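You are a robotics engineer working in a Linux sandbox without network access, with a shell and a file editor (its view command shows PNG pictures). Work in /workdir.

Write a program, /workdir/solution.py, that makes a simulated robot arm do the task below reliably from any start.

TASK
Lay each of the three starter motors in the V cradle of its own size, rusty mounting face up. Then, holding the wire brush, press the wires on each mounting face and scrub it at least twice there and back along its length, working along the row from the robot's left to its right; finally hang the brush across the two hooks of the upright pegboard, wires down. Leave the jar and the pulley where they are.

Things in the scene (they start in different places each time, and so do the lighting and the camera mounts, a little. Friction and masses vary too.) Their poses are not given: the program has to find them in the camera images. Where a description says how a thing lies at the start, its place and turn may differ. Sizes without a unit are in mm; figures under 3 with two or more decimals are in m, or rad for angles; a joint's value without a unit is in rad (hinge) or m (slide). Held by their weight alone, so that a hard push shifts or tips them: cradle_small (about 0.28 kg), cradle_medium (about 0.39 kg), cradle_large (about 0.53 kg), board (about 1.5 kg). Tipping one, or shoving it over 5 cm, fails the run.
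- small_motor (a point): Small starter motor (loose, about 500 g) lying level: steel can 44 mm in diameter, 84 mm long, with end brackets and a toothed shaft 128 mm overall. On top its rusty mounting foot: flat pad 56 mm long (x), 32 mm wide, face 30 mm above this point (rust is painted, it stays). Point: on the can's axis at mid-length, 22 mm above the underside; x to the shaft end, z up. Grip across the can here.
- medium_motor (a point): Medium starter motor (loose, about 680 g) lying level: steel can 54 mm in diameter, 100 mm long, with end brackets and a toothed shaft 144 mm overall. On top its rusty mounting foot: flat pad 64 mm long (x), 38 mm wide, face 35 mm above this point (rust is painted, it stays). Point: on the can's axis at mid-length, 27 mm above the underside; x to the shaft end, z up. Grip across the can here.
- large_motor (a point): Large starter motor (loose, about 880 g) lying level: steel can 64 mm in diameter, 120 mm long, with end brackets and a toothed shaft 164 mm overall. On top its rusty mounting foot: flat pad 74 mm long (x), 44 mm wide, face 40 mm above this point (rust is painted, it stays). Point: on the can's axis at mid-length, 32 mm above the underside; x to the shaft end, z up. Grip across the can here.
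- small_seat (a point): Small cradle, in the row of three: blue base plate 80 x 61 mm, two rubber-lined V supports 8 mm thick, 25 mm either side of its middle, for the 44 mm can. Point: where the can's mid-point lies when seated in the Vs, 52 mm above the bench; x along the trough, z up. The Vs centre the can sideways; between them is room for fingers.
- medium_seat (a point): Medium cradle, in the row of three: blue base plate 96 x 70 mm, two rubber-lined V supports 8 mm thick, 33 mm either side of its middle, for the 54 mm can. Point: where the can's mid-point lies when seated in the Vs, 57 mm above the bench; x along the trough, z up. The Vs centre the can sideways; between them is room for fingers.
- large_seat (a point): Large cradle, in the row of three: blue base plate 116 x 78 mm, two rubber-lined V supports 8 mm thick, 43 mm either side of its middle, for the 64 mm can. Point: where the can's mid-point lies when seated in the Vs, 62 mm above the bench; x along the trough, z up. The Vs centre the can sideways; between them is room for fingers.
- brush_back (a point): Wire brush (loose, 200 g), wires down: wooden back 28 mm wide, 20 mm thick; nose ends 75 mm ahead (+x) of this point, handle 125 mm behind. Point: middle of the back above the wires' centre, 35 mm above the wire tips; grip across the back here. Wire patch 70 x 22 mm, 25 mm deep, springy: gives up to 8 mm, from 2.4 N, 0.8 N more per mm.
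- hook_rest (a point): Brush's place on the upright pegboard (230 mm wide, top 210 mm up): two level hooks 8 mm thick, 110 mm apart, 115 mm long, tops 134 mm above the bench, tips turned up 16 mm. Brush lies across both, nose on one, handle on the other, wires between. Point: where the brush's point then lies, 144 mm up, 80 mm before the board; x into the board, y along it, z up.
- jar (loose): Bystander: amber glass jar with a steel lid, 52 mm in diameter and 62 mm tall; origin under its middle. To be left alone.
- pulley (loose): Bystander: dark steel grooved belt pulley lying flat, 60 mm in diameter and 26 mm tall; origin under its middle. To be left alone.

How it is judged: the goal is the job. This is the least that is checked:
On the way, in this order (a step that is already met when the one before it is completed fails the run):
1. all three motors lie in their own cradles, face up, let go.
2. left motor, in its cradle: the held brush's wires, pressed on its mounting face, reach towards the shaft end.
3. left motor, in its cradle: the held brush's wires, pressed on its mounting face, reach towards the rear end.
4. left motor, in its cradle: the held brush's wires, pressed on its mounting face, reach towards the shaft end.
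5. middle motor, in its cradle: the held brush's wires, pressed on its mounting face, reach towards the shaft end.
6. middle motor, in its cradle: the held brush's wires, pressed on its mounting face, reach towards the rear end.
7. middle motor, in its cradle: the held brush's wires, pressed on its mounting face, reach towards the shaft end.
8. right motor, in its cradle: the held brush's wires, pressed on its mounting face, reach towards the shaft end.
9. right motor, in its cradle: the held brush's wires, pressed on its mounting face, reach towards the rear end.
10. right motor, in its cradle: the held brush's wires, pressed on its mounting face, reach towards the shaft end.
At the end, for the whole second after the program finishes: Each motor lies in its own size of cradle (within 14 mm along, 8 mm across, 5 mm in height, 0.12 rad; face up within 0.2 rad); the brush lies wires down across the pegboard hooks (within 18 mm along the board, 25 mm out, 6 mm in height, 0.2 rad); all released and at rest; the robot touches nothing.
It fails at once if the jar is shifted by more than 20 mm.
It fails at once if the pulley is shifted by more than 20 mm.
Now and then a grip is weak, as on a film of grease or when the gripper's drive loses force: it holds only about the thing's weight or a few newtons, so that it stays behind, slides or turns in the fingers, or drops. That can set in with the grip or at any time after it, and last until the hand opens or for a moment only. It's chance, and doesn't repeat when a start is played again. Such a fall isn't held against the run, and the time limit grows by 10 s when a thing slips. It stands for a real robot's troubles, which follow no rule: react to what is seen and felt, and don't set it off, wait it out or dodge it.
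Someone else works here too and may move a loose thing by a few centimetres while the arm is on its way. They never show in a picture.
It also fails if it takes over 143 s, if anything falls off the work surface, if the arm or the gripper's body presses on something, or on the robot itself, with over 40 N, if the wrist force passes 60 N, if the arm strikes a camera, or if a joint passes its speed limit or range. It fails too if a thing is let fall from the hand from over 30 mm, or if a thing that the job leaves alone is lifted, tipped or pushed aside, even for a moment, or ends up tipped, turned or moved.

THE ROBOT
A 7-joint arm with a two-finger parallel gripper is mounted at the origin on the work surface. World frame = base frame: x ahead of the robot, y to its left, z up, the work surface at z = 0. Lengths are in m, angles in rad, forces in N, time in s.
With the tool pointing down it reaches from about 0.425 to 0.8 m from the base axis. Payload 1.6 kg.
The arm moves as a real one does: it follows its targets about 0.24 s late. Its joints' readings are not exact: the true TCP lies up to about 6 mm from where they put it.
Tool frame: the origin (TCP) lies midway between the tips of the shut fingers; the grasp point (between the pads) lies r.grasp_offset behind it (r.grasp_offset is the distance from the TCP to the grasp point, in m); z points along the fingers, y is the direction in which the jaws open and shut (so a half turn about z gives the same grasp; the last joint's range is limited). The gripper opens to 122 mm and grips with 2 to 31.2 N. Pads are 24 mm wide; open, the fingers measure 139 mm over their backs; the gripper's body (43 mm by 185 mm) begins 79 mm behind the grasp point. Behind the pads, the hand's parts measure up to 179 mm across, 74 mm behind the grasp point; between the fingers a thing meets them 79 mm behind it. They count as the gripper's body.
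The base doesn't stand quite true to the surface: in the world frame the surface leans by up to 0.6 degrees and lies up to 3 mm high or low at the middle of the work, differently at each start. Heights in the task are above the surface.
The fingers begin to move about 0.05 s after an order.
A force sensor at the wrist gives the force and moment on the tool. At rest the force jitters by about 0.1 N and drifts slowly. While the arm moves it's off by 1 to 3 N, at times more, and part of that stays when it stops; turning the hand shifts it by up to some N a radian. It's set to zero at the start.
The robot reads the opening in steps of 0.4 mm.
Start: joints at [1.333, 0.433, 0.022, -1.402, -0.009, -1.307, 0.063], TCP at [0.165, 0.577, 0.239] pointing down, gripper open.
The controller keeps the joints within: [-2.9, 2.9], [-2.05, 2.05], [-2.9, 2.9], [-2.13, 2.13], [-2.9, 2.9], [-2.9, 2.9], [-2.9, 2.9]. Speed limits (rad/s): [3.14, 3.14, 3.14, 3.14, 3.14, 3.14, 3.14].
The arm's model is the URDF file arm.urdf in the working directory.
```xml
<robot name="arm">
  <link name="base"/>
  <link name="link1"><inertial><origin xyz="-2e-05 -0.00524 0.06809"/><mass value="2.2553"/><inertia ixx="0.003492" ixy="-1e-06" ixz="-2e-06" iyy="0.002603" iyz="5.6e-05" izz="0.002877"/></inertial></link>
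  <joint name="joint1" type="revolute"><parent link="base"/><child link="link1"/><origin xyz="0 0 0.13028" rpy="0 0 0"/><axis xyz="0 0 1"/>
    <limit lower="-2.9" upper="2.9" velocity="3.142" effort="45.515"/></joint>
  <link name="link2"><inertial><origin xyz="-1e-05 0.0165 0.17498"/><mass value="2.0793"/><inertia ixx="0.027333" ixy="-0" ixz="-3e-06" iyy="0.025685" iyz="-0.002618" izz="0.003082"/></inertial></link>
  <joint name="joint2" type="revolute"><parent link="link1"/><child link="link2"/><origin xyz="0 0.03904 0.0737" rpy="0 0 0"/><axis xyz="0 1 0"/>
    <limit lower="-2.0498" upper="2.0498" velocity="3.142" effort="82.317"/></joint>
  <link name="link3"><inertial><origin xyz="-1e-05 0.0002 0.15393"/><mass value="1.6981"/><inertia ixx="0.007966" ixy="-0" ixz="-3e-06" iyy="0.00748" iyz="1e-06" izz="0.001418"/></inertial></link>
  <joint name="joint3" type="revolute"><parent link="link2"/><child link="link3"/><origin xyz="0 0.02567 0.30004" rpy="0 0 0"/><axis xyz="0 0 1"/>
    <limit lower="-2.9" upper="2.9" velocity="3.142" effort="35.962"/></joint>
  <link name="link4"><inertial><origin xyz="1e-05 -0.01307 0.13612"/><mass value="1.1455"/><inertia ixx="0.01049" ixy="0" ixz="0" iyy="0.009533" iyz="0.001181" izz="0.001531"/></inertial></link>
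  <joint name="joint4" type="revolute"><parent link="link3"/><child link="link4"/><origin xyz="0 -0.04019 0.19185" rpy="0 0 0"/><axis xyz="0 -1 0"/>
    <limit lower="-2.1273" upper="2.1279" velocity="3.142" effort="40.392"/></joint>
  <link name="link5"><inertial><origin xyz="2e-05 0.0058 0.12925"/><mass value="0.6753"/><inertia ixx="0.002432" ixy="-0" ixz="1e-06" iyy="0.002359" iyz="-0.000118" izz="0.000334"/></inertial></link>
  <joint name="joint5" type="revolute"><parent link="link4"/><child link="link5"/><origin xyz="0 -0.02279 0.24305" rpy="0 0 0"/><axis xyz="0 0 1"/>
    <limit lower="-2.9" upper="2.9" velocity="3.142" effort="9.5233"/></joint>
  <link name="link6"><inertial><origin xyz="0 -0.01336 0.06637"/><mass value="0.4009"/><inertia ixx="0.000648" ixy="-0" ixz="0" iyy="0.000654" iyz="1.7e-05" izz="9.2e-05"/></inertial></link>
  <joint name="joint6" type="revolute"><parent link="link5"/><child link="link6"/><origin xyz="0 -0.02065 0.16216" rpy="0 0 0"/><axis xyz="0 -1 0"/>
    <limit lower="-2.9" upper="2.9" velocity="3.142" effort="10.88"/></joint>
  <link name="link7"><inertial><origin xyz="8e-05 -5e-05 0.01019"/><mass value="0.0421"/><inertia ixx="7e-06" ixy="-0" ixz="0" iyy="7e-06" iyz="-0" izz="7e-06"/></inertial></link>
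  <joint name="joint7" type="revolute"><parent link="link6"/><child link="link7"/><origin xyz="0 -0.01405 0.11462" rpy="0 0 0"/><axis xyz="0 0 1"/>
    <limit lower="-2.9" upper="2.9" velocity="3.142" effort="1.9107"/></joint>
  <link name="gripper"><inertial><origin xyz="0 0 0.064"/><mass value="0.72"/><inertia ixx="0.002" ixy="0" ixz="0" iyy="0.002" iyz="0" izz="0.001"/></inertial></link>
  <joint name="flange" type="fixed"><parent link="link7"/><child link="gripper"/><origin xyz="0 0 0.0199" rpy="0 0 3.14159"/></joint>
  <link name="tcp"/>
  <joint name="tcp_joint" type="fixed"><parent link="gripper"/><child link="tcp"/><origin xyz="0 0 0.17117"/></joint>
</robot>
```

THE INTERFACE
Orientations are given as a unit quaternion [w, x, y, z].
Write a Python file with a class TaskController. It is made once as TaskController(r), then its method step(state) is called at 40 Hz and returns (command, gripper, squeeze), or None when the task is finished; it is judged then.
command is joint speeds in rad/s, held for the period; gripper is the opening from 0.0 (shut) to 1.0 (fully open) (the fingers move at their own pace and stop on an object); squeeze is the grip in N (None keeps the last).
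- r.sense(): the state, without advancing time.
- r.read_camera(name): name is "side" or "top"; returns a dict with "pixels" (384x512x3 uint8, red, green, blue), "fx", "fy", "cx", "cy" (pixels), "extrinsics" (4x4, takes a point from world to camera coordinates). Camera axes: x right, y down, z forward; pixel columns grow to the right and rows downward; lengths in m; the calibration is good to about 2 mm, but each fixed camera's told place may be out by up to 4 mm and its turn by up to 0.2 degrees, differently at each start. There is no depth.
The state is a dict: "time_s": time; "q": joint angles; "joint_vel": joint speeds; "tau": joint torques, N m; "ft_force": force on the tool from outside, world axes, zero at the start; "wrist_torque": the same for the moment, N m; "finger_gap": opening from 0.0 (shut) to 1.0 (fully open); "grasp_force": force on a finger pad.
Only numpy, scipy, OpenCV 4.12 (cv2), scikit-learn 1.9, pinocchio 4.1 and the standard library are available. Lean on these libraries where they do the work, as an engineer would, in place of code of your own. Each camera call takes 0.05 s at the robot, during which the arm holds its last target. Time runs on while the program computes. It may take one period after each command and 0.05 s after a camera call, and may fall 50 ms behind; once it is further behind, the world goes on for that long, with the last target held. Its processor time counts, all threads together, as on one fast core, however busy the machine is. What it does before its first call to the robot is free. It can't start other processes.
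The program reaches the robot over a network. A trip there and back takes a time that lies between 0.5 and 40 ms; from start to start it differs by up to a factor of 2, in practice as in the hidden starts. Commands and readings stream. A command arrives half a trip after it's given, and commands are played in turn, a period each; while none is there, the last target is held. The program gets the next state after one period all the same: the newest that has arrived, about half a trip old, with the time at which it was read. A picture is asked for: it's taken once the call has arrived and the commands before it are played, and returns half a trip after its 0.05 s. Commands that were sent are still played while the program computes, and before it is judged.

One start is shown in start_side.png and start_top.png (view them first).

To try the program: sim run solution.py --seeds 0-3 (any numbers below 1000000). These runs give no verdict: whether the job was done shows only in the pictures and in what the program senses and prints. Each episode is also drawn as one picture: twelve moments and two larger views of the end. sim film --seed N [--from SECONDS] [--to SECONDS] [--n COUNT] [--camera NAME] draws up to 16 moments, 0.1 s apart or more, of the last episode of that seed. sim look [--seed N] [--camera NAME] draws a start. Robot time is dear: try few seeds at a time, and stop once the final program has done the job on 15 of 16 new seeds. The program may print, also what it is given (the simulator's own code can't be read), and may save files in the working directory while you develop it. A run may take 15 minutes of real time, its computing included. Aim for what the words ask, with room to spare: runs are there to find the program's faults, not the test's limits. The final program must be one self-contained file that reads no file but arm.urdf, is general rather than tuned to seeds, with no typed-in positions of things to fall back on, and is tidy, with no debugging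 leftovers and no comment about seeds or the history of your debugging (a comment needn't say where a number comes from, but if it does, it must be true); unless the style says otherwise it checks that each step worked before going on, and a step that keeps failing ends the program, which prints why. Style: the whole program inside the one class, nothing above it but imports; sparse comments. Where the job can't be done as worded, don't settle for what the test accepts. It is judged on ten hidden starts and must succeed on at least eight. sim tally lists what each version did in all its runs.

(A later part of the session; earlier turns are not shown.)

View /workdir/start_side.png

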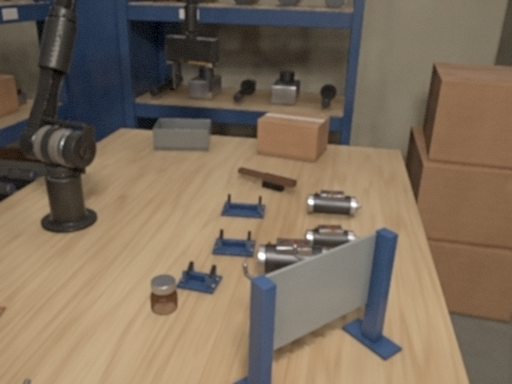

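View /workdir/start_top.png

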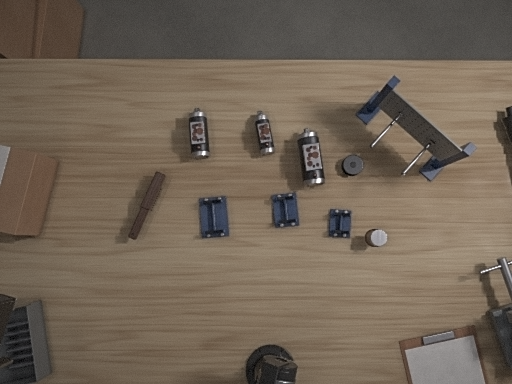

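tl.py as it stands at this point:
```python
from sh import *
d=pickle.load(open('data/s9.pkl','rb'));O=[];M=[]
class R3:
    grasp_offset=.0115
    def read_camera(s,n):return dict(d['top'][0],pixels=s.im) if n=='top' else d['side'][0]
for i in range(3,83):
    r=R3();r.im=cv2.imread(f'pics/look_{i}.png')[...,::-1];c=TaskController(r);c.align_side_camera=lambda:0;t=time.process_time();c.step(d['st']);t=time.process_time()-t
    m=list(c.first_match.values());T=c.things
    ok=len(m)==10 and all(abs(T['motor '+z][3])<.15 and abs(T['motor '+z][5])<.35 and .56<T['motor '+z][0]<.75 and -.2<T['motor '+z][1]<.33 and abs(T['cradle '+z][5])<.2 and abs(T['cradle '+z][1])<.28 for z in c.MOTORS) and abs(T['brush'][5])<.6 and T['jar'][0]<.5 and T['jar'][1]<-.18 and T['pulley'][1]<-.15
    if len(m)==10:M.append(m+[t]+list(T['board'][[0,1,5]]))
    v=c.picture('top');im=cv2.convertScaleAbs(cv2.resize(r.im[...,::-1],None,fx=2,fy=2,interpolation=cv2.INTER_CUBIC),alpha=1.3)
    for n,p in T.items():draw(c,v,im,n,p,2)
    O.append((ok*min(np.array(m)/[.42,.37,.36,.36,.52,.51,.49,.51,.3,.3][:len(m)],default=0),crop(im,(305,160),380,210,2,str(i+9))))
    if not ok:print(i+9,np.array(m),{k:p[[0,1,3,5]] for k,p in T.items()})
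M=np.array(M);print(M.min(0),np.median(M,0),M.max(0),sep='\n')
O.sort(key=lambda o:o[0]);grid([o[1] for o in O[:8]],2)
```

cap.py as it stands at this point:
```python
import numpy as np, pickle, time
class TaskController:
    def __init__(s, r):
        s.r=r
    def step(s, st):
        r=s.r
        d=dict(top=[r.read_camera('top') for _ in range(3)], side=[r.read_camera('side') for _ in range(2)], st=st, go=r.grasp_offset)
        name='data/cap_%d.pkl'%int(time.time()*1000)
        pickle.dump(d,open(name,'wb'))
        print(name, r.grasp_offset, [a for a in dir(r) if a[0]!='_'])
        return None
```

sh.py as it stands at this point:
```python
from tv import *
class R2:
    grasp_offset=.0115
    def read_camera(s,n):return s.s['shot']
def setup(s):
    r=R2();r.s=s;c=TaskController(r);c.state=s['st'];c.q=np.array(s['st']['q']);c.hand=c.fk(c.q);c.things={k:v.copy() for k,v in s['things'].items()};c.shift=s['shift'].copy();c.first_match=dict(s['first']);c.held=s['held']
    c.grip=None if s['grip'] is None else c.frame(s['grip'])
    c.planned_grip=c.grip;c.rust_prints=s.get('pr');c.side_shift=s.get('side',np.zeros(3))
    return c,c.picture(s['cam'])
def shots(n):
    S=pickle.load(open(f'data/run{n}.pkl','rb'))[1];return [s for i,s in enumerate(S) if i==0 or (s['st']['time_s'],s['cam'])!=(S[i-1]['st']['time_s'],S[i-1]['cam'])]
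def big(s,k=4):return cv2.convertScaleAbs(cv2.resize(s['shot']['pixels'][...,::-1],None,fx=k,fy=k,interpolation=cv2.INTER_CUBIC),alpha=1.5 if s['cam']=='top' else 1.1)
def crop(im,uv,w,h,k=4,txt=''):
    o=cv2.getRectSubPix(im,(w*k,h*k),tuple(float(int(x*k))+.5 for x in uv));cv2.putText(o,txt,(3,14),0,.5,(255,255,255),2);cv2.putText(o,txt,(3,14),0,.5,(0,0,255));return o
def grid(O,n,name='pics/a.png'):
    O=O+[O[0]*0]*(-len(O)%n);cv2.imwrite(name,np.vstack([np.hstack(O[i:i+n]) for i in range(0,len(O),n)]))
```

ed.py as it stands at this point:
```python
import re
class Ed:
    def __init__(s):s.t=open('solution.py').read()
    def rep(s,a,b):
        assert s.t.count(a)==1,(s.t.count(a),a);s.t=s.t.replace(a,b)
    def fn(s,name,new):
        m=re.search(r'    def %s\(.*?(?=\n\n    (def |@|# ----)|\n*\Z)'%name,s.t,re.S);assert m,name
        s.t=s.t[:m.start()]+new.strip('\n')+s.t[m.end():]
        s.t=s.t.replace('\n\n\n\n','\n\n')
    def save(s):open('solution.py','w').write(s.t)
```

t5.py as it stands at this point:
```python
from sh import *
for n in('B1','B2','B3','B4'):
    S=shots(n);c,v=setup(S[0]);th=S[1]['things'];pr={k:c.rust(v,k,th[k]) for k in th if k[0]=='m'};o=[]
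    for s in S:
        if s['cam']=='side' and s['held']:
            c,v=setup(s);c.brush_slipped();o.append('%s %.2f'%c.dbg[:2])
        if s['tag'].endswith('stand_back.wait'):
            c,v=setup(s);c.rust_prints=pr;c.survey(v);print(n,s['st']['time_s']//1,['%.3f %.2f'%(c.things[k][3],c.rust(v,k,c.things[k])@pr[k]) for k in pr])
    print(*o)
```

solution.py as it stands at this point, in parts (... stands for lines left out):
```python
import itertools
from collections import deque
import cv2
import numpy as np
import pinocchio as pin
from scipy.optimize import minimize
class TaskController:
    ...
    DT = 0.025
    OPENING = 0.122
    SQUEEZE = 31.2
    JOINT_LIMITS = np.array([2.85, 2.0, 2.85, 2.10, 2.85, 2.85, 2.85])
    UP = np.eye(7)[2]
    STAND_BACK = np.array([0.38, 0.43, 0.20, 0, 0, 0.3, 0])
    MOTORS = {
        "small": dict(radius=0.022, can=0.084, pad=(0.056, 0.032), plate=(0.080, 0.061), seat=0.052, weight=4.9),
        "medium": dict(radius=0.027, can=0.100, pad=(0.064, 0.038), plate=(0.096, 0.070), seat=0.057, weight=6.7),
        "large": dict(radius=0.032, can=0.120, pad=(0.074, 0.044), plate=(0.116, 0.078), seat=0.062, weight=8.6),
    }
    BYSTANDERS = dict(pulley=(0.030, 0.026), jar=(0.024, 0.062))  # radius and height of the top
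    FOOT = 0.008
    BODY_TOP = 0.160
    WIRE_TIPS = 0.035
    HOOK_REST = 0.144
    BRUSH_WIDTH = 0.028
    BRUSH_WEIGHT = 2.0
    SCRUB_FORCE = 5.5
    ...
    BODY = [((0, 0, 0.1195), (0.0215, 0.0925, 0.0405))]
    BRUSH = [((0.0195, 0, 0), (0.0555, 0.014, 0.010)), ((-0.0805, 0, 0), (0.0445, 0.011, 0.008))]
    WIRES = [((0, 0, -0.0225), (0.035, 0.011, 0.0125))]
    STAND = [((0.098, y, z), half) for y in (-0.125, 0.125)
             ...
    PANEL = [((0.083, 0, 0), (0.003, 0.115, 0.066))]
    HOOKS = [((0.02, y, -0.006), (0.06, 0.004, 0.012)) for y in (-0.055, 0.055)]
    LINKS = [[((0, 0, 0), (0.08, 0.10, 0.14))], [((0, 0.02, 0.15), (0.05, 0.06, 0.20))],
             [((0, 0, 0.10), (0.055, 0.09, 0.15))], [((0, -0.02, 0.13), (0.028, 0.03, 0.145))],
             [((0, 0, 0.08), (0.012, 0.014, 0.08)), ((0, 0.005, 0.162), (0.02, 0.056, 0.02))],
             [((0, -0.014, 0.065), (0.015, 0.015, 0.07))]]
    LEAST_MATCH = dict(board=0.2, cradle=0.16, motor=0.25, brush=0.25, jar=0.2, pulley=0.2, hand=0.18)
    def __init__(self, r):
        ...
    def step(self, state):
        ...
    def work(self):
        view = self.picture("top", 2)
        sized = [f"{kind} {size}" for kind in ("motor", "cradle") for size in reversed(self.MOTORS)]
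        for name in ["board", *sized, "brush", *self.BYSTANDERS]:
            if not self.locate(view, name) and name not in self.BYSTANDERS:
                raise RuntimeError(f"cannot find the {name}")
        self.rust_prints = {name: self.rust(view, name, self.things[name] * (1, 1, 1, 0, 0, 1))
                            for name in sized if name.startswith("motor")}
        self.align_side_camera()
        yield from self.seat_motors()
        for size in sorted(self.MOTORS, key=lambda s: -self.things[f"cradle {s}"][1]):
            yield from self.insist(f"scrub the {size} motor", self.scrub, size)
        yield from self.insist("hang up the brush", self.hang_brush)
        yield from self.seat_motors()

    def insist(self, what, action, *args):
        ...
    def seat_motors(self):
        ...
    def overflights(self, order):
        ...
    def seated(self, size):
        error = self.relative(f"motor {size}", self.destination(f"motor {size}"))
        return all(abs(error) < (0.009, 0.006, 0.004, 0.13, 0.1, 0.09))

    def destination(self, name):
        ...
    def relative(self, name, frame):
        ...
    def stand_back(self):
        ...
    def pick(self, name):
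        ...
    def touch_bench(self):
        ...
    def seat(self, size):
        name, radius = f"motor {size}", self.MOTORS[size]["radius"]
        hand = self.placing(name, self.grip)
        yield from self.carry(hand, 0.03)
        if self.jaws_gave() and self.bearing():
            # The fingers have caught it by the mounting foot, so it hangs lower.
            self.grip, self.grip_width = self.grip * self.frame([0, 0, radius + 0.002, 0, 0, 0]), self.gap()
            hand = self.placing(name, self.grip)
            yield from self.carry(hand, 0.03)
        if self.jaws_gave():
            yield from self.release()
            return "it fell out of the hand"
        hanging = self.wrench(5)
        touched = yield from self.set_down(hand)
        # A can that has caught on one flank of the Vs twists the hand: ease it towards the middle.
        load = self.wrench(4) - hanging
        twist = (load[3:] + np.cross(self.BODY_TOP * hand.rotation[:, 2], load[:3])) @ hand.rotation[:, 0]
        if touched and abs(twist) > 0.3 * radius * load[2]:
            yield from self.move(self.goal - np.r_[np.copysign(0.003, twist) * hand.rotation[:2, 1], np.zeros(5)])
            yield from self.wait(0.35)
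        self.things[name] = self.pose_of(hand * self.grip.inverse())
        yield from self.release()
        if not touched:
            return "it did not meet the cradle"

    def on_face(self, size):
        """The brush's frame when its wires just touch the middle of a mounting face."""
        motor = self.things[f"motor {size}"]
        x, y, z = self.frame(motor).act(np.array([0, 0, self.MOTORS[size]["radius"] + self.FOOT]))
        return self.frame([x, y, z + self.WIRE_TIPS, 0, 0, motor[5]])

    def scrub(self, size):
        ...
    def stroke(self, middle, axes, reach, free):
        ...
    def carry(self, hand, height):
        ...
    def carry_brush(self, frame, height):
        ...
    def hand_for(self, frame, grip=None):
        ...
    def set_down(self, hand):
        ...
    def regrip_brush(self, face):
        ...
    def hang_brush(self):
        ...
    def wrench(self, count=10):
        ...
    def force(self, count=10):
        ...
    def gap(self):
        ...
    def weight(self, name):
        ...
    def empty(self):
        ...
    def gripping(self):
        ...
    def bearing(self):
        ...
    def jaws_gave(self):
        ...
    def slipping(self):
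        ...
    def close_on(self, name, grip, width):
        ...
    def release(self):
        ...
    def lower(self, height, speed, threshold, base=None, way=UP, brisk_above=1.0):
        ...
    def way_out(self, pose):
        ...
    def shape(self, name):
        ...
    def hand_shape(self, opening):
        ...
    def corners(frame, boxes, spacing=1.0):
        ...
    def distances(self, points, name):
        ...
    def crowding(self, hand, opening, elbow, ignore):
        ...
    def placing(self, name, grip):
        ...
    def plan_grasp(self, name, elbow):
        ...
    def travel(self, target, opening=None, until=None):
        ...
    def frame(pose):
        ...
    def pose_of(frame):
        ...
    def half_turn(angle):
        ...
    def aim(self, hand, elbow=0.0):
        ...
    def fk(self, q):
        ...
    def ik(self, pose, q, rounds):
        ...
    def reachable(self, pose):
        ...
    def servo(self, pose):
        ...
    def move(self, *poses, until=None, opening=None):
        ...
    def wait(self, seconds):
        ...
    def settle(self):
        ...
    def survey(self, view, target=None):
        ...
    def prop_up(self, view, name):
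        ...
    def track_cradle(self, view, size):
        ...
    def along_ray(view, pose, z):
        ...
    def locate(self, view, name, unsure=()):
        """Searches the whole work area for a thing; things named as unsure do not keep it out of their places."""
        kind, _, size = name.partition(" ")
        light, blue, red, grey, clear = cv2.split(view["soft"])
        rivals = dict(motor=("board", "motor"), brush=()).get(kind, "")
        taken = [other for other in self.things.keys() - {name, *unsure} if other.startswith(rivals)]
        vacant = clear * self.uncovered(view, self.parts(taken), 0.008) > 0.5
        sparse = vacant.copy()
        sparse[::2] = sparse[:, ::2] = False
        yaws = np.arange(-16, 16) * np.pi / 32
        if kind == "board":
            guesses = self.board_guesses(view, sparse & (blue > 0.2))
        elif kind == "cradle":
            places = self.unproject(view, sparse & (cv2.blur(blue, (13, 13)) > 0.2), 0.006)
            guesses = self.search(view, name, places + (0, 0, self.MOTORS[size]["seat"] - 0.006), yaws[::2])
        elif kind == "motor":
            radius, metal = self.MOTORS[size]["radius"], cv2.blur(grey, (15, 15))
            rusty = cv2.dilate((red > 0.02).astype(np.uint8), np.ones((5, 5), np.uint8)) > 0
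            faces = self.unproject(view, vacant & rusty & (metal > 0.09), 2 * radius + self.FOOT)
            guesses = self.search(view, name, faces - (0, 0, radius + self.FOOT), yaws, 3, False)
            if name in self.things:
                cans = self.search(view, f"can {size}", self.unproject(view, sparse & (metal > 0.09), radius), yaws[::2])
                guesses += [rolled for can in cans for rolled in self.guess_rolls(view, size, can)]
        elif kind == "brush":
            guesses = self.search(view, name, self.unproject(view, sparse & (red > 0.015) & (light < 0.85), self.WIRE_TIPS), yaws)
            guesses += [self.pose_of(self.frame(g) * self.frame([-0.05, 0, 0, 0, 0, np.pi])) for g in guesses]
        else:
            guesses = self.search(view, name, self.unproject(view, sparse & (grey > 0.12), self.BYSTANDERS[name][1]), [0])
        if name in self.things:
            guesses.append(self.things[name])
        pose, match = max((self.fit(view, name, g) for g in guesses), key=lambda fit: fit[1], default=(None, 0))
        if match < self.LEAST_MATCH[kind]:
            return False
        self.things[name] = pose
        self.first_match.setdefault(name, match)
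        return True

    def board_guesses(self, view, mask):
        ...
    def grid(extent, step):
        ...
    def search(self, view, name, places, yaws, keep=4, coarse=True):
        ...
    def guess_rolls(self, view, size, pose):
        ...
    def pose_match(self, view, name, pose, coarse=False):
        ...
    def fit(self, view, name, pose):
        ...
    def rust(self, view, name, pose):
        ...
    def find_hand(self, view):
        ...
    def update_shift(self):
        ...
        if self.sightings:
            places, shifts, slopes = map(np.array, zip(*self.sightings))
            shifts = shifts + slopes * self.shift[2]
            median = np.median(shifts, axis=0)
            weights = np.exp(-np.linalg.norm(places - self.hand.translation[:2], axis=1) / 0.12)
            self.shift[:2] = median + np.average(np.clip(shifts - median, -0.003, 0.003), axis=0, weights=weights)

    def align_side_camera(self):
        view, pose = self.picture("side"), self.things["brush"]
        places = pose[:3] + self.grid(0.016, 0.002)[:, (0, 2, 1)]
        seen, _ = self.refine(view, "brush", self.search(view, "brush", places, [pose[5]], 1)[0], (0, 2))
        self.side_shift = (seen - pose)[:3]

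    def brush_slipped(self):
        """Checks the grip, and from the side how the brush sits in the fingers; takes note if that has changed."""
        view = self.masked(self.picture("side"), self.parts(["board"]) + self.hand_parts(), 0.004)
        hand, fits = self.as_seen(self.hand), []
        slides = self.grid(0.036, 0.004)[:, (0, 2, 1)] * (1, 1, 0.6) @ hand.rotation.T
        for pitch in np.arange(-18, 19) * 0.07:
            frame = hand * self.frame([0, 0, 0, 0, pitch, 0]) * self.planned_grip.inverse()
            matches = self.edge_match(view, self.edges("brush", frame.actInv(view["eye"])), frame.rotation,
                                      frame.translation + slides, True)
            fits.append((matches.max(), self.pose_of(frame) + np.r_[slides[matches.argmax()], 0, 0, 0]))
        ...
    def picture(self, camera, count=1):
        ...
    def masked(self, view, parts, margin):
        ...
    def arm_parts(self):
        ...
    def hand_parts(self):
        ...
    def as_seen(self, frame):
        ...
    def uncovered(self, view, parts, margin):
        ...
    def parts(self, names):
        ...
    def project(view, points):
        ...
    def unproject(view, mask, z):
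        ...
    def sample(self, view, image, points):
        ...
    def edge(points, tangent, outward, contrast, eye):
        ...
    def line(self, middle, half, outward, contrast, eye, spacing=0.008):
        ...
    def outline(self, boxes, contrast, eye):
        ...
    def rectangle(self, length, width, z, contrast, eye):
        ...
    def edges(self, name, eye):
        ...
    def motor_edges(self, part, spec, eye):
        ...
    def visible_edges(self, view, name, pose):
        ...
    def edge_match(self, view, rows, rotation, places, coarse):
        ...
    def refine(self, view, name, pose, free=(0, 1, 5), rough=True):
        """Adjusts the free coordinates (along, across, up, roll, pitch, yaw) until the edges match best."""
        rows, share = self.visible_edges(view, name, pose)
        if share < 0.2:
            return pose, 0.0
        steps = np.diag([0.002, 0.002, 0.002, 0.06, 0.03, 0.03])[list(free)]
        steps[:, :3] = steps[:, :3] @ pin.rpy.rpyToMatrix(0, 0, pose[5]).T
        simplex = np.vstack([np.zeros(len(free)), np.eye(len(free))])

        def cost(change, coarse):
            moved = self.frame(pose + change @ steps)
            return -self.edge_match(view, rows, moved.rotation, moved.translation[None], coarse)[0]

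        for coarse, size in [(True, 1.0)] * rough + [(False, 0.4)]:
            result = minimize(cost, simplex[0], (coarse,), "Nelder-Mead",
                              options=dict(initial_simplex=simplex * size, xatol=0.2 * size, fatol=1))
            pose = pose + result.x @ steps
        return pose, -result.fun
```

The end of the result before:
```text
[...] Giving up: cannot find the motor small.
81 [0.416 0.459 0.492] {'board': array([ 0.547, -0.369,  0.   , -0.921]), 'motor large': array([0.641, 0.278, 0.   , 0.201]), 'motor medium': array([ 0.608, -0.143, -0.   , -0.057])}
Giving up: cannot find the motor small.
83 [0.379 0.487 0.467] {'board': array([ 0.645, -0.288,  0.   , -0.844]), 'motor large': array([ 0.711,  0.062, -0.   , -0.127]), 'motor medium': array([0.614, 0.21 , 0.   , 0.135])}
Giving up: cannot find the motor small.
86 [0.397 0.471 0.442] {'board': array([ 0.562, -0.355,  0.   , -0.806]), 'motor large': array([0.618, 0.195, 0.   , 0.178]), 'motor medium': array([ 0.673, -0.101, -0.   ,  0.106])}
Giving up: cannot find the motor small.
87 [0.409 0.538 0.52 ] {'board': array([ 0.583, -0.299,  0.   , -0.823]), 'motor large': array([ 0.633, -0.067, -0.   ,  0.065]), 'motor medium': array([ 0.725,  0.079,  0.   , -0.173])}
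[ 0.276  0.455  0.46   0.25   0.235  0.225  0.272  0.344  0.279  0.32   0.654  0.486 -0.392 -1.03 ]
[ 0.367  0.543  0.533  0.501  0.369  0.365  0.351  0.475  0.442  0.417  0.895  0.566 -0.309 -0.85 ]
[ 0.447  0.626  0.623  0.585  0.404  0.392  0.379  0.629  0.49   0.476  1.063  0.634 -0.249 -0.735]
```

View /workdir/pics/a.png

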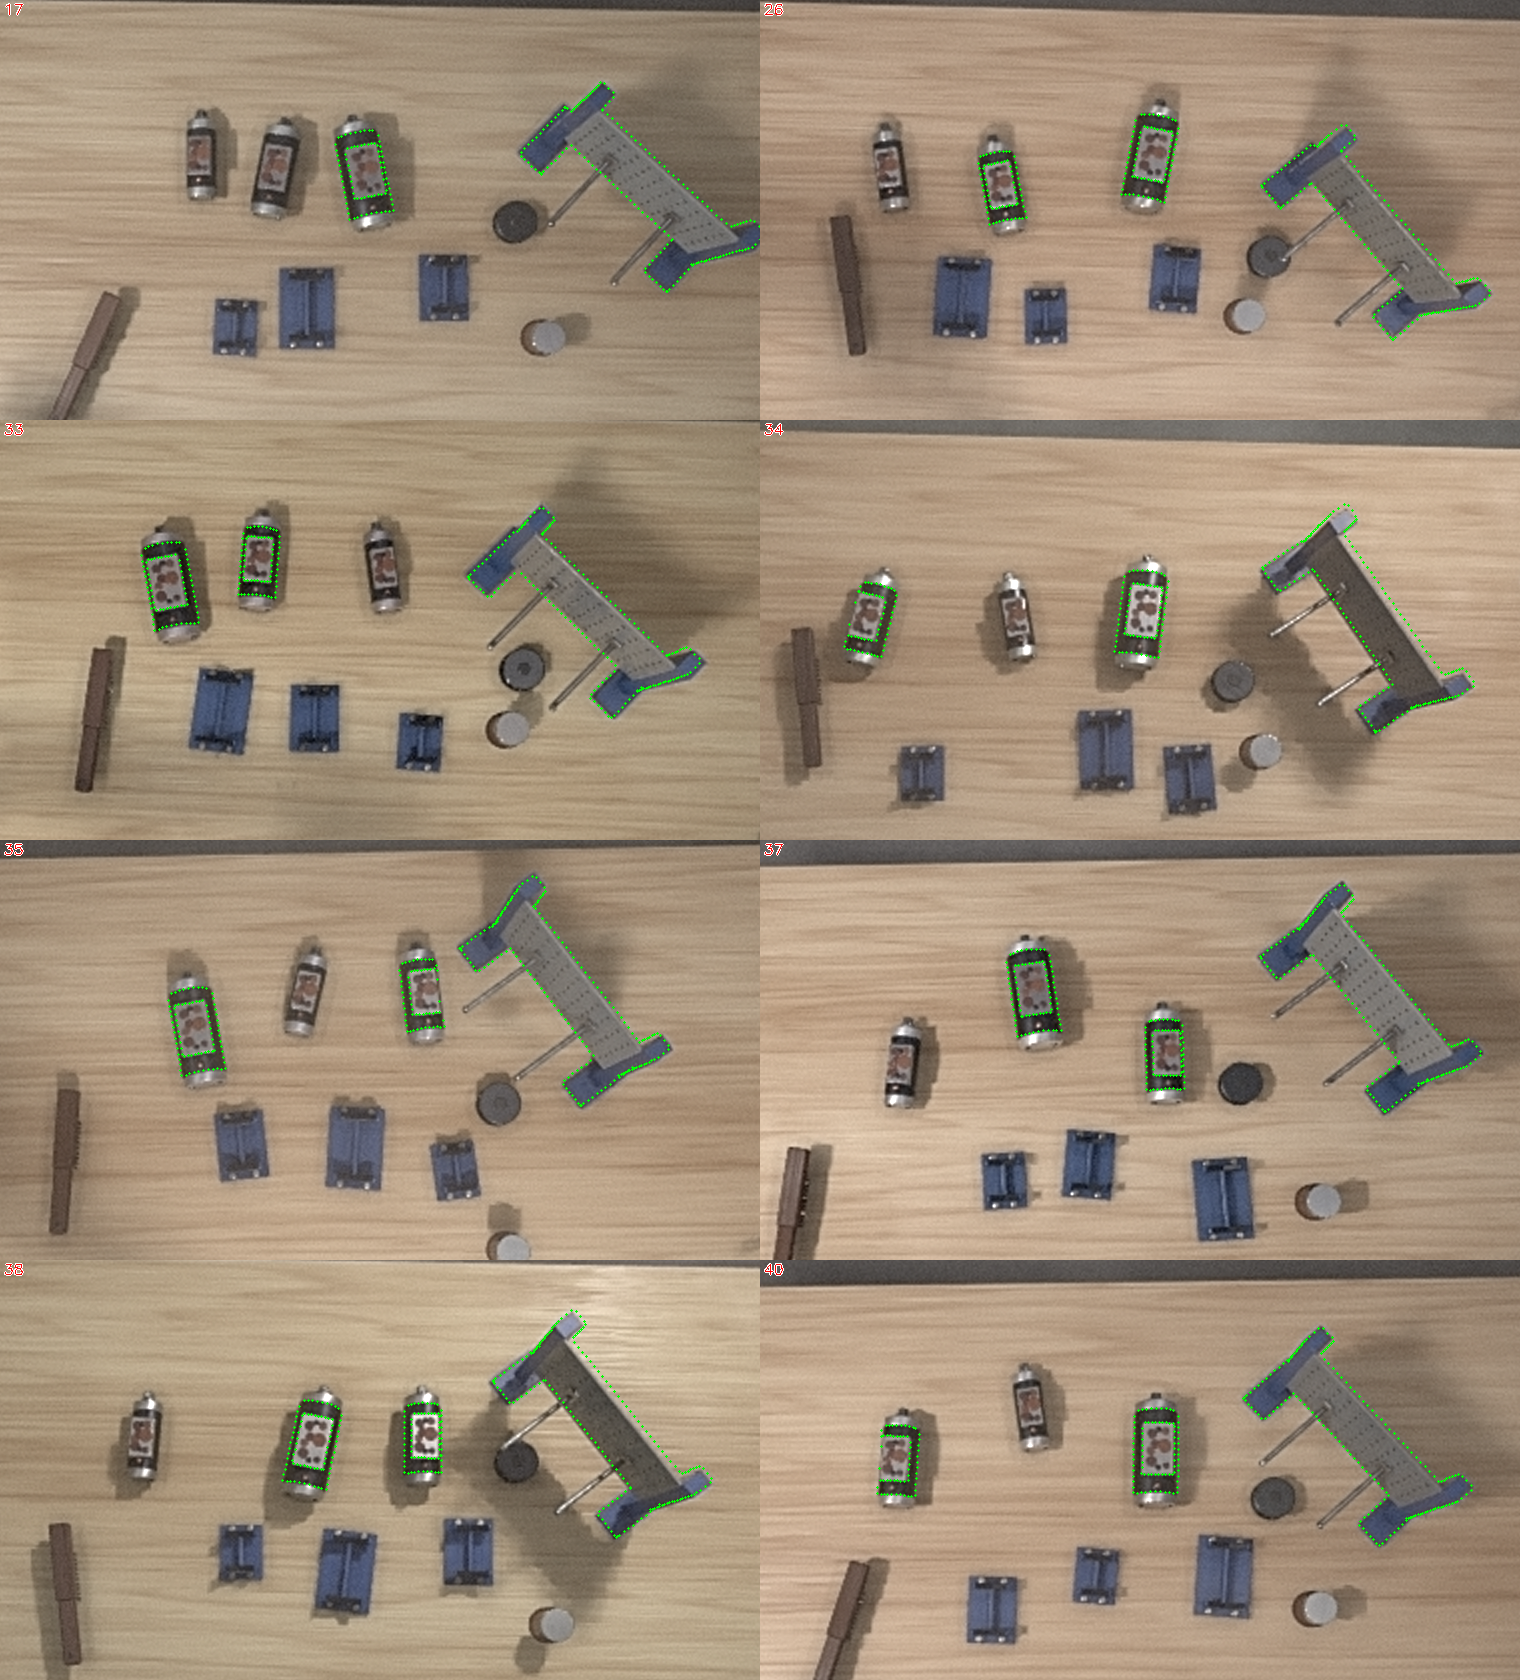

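```bash
cd /workdir; sed -i 's/cv2.blur(grey, (15, 15))/cv2.blur(grey, (25, 25))/; s/metal > 0.09/metal > 0.035/g; s/(red > 0.02).astype/(red > 0.01).astype/' solution.py; export OMP_NUM_THREADS=1; python tl.py; cp pics/a.png pics/c.png
sim run cap.py --seeds 15,34,38,41,71 > out.txt; python - <<'E'
import re,os
for l in open('/workdir/out.txt'):
    m=re.match(r'seed (\d+):',l)
    if m:s=m[1]
    m=re.search(r'(data/cap\S+)',l)
    if m:os.rename(m[1],f'data/s{s}.pkl')
E
cat > t10.py <<'E'
from sh import *
O=[]
for i in (15,34,38,41,71,0):
    r=R(i);c=TaskController(r);c.step(r.d['st']);print(i,np.array(list(c.first_match.values())),c.side_shift*1e3)
    im=cv2.resize(r.d['top'][0]['pixels'][...,::-1],None,fx=4,fy=4,interpolation=cv2.INTER_CUBIC);v=c.picture('top');draw(c,v,im,'board',c.things['board'])
    f=c.frame(c.things['board'])
    for u in c.project(v,np.array([f.act(np.array([x,y,-.014])) for x in(.08,0,-.035) for y in(-.055,.055)])):cv2.circle(im,tuple(int(a) for a in (u+.5)*4),2,(0,0,255),-1)
    O.append(crop(im,c.project(v,f.act(np.array([.06,0,0]))),150,140,4,str(i)))
grid(O,3)
E
python t10.py
```

View /workdir/pics/a.png

```text
44 [0.441 0.548 0.544 0.52  0.402 0.387 0.379 0.629 0.319 0.436] {'board': array([ 0.52 , -0.3  ,  0.   , -0.774]), 'motor large': array([ 0.634,  0.034, -0.   , -0.145]), 'motor medium': array([ 0.635,  0.249,  0.   , -0.148]), 'motor small': array([ 0.653, -0.125, -0.   ,  0.147]), 'cradle large': array([ 0.39 , -0.206,  0.   , -0.021]), 'cradle medium': array([ 0.413,  0.167,  0.   , -0.026]), 'cradle small': array([ 0.441, -0.04 ,  0.   ,  0.119]), 'brush': array([0.465, 0.356, 0.   , 0.076]), 'pulley': array([ 0.432, -0.317,  0.   , -0.156]), 'jar': array([ 0.561, -0.272,  0.   , -0.052])}
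48 [0.4   0.49  0.517 0.48  0.383 0.377 0.37  0.486 0.329 0.323] {'board': array([ 0.486, -0.367,  0.   , -0.777]), 'motor large': array([ 0.634, -0.09 , -0.   ,  0.049]), 'motor medium': array([0.7  , 0.15 , 0.   , 0.082]), 'motor small': array([ 0.633,  0.017, -0.   ,  0.054]), 'cradle large': array([ 0.453, -0.05 ,  0.   , -0.149]), 'cradle medium': array([ 0.479, -0.196,  0.   , -0.047]), 'cradle small': array([ 0.439,  0.128,  0.   , -0.013]), 'brush': array([0.414, 0.307, 0.   , 0.4  ]), 'pulley': array([ 0.424, -0.292,  0.   ,  0.029]), 'jar': array([ 0.545, -0.37 ,  0.   , -0.199])}
[ 0.276  0.454  0.441  0.362  0.235  0.225  0.251  0.344  0.279  0.296  1.1    0.486 -0.392 -1.03 ]
[ 0.37   0.526  0.517  0.499  0.362  0.347  0.348  0.473  0.428  0.411  1.559  0.567 -0.313 -0.871]
[ 0.447  0.626  0.623  0.585  0.404  0.398  0.38   0.629  0.49   0.477  2.332  0.645 -0.249 -0.735]
15 [0.292 0.525 0.569 0.529 0.309 0.292 0.275 0.488 0.379 0.415] [ 0.747  0.174 -1.833]
34 [0.329 0.53  0.505 0.492 0.352 0.332 0.327 0.442 0.378 0.37 ] [101.084  11.999  -1.111]
Traceback (most recent call last):
  File "<stdin>", line 6, in <module>
FileNotFoundError: [Errno 2] No such file or directory: 'data/cap_1799220171317.pkl' -> 'data/s38.pkl'
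Traceback (most recent call last):
  File "/workdir/t10.py", line 4, in <module>
    r=R(i);c=TaskController(r);c.step(r.d['st']);print(i,np.array(list(c.first_match.values())),c.side_shift*1e3)
  File "/workdir/tv.py", line 6, in __init__
    def __init__(s,i):s.d=pickle.load(open(f'data/s{i}.pkl','rb'));s.k=0
                                      ~~~~^^^^^^^^^^^^^^^^^^^^^^^
FileNotFoundError: [Errno 2] No such file or directory: 'data/s38.pkl'
```

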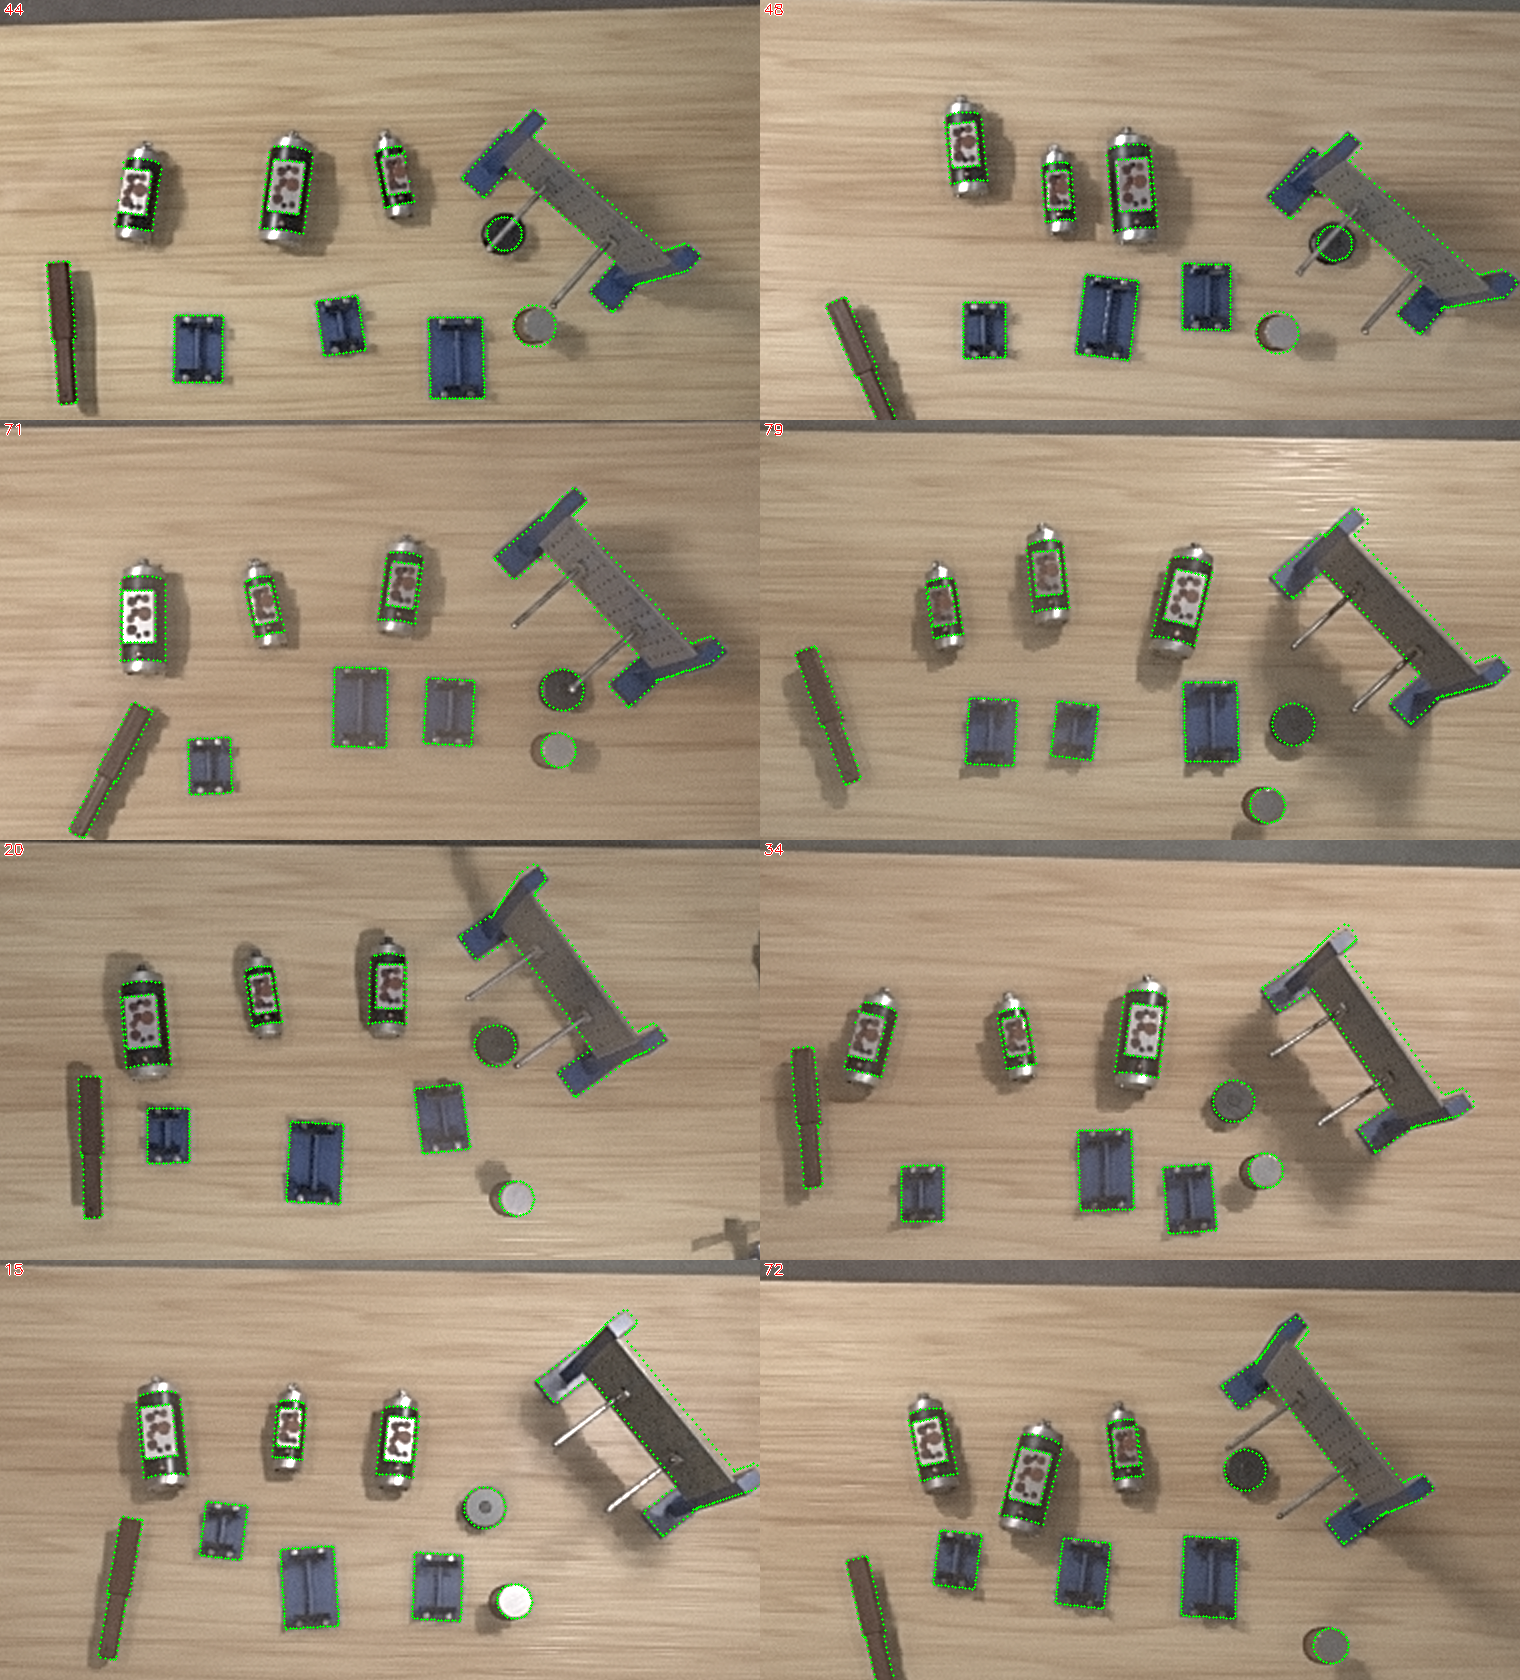

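```bash
cd /workdir; python - <<'E'
import re,os
for l in open('/workdir/out.txt'):
    m=re.match(r'seed (\d+):',l)
    if m:s=m[1]
    m=re.search(r'(data/cap\S+)',l)
    if m and os.path.exists(m[1]):os.rename(m[1],f'data/s{s}.pkl')
E
cat > e7.py <<'E'
from ed import Ed
e=Ed()
e.fn('align_side_camera','''
    def align_side_camera(self):
        """Finds the offset that brings the side picture into line with what the top camera found."""
        view = self.masked(self.picture("side"), self.parts(["board"]), 0.01)
        shifts, matches = self.grid(0.014, 0.001)[:, (0, 2, 1)], 0
        for name in ["brush", *(f"{kind} {size}" for kind in ("motor", "cradle") for size in self.MOTORS)]:
            frame = self.frame(self.things[name])
            rows = self.edges(name.replace("motor", "can"), frame.actInv(view["eye"]))
            matches += (1 + 2 * (name == "brush")) * self.edge_match(view, rows, frame.rotation, frame.translation + shifts, True)
        self.side_shift = shifts[matches.argmax()]
''')
e.rep('''(coarse,), "Nelder-Mead",''','''(coarse,), "Nelder-Mead", bounds=[(-5, 5)] * len(free),''')
e.rep("""        # A can that has caught on one flank of the Vs twists the hand: ease it towards the middle.
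        load = self.wrench(4) - hanging
        twist = (load[3:] + np.cross(self.BODY_TOP * hand.rotation[:, 2], load[:3])) @ hand.rotation[:, 0]
        if touched and abs(twist) > 0.3 * radius * load[2]:
            yield from self.move(self.goal - np.r_[np.copysign(0.003, twist) * hand.rotation[:2, 1], np.zeros(5)])
            yield from self.wait(0.35)
""","""        if touched:
            yield from self.centre_in_vs(radius, hanging)
""")
e.rep("    def on_face(",'''    def centre_in_vs(self, radius, hanging):
        """A can caught on one flank twists the hand and would roll when let go: sets it nearer the middle."""
        along, across, up = self.hand.rotation.T
        for step in (0.0014, 0.0008):
            load = self.wrench(4) - hanging
            twist = (load[3:] + np.cross(self.BODY_TOP * up, load[:3])) @ along
            if self.slipping() or abs(twist) < 0.35 * radius * load[2]:
                return
            resting = self.goal
            yield from self.move(resting + np.r_[-np.copysign(step, twist) * across[:2], 0.004, np.zeros(4)])
            yield from self.wait(0.3)
            yield from self.lower(resting[2] - 0.008, 0.016, 0, self.tare)

    def on_face(''')
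e.rep("0.004, 0.13, 0.1, 0.09","0.004, 0.125, 0.1, 0.09")
e.save()
E
python e7.py; export OMP_NUM_THREADS=1; sed -i 's/(15,34,38,41,71,0)/(15,34,41,71,0,7)/' t10.py; python t10.py
cat > t5.py <<'E'
from sh import *
for n in sys.argv[1:]:
    S=shots(n);c0,v=setup(S[1]);c0.align_side_camera();o=[]
    for s in S:
        if s['cam']=='side' and s['held']:
            old=s['side'];s['side']=c0.side_shift;c,v=setup(s);c.brush_slipped();o.append('%s %.2f'%(c.dbg[0].round().astype(int),c.dbg[1]))
    print(n,(old*1e3).round(),c0.side_shift*1e3,*o[:6])
E
python t5.py B1 B2 B3 B4 C5 C6 C7 C8 D9 D11
```

View /workdir/pics/a.png

```text
15 [0.292 0.525 0.568 0.529 0.309 0.292 0.275 0.487 0.38  0.415] [ 1.  0. -6.]
34 [0.329 0.53  0.505 0.492 0.352 0.332 0.327 0.442 0.377 0.369] [ 5.  0. -0.]
41 [0.277 0.533 0.628 0.509 0.31  0.336 0.299 0.514 0.265 0.373] [ 4.  0. -3.]
71 [0.393 0.5   0.469 0.456 0.239 0.229 0.275 0.374 0.359 0.352] [ 6.  0. -7.]
0 [0.454 0.534 0.55  0.47  0.389 0.383 0.359 0.544 0.45  0.463] [-4.  0.  2.]
7 [0.387 0.571 0.57  0.563 0.389 0.367 0.377 0.562 0.474 0.36 ] [-2.  0.  3.]
B1 [ 6. -0. -4.] [ 6.  0. -5.] [ -1   2 -21] 0.44 [-2  1  3] 0.51 [-1  1 11] 0.44 [-2  4 -6] 0.40 [-2  2  1] 0.46 [-2  2  0] 0.48
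B2 [ 1. -0.  3.] [ 1.  0. -0.] [  1   5 -18] 0.50 [  1   5 -17] 0.50 [  1   6 -10] 0.48 [ 3 -1 66] 0.43 [1 4 1] 0.41 [2 4 8] 0.42
B3 [ 2. -0. -6.] [ 1.  0. -7.] [-1 -2 18] 0.42 [ 1  0 -4] 0.47 [ 1 -4 50] 0.46 [ 0 -1 27] 0.47 [  0   4 -17] 0.43 [ -1   4 -16] 0.44
B4 [-3. -0.  1.] [-3.  0.  1.] [-1  1  4] 0.50 [0 1 1] 0.50 [0 1 4] 0.48 [0 1 2] 0.46 [0 1 2] 0.46 [ 1  2 -3] 0.44
C5 [-3. -0.  4.] [-2.  0.  2.] [ -2   3 -21] 0.43 [ -1   3 -20] 0.53 [  0   3 -10] 0.49 [-2  6 44] 0.42 [ 0 12 -8] 0.42 [  0  19 -18] 0.47
C6 [5. 0. 5.] [5. 0. 3.] [ -1   2 -12] 0.45 [-2  2 -6] 0.52 [-2  3 -7] 0.43 [-2  5 48] 0.42 [-2  6 41] 0.44 [-1 -4 70] 0.43
C7 [-2.  0.  5.] [-2.  0.  3.] [ -2   4 -16] 0.45 [ -2   7 -16] 0.56 [ -1   5 -18] 0.56 [ -2  14 -19] 0.51 [  0   2 -14] 0.52 [  0   0 -13] 0.57
C8 [ 0. -0. -2.] [-0.  0. -4.] [-1  2  4] 0.48 [-1  3  0] 0.50 [-2  3 10] 0.44 [ -5   8 -15] 0.44 [-6  6 -1] 0.45 [-2 14 -3] 0.45
D9 [-11.   0.  -1.] [-10.   0.  -2.] [-2 -3 29] 0.37 [-1  1 -5] 0.48 [0 1 2] 0.44 [  2   3 -16] 0.38 [1 0 8] 0.37 [ 2 -1 25] 0.34
D11 [ 3. -0.  0.] [ 6.  0. -1.] [-3  1 -5] 0.45 [-3  1 -7] 0.44 [-2  0 -4] 0.44 [-1  0 -8] 0.36 [ -2   0 -12] 0.31 [ -5   0 -10] 0.32
```

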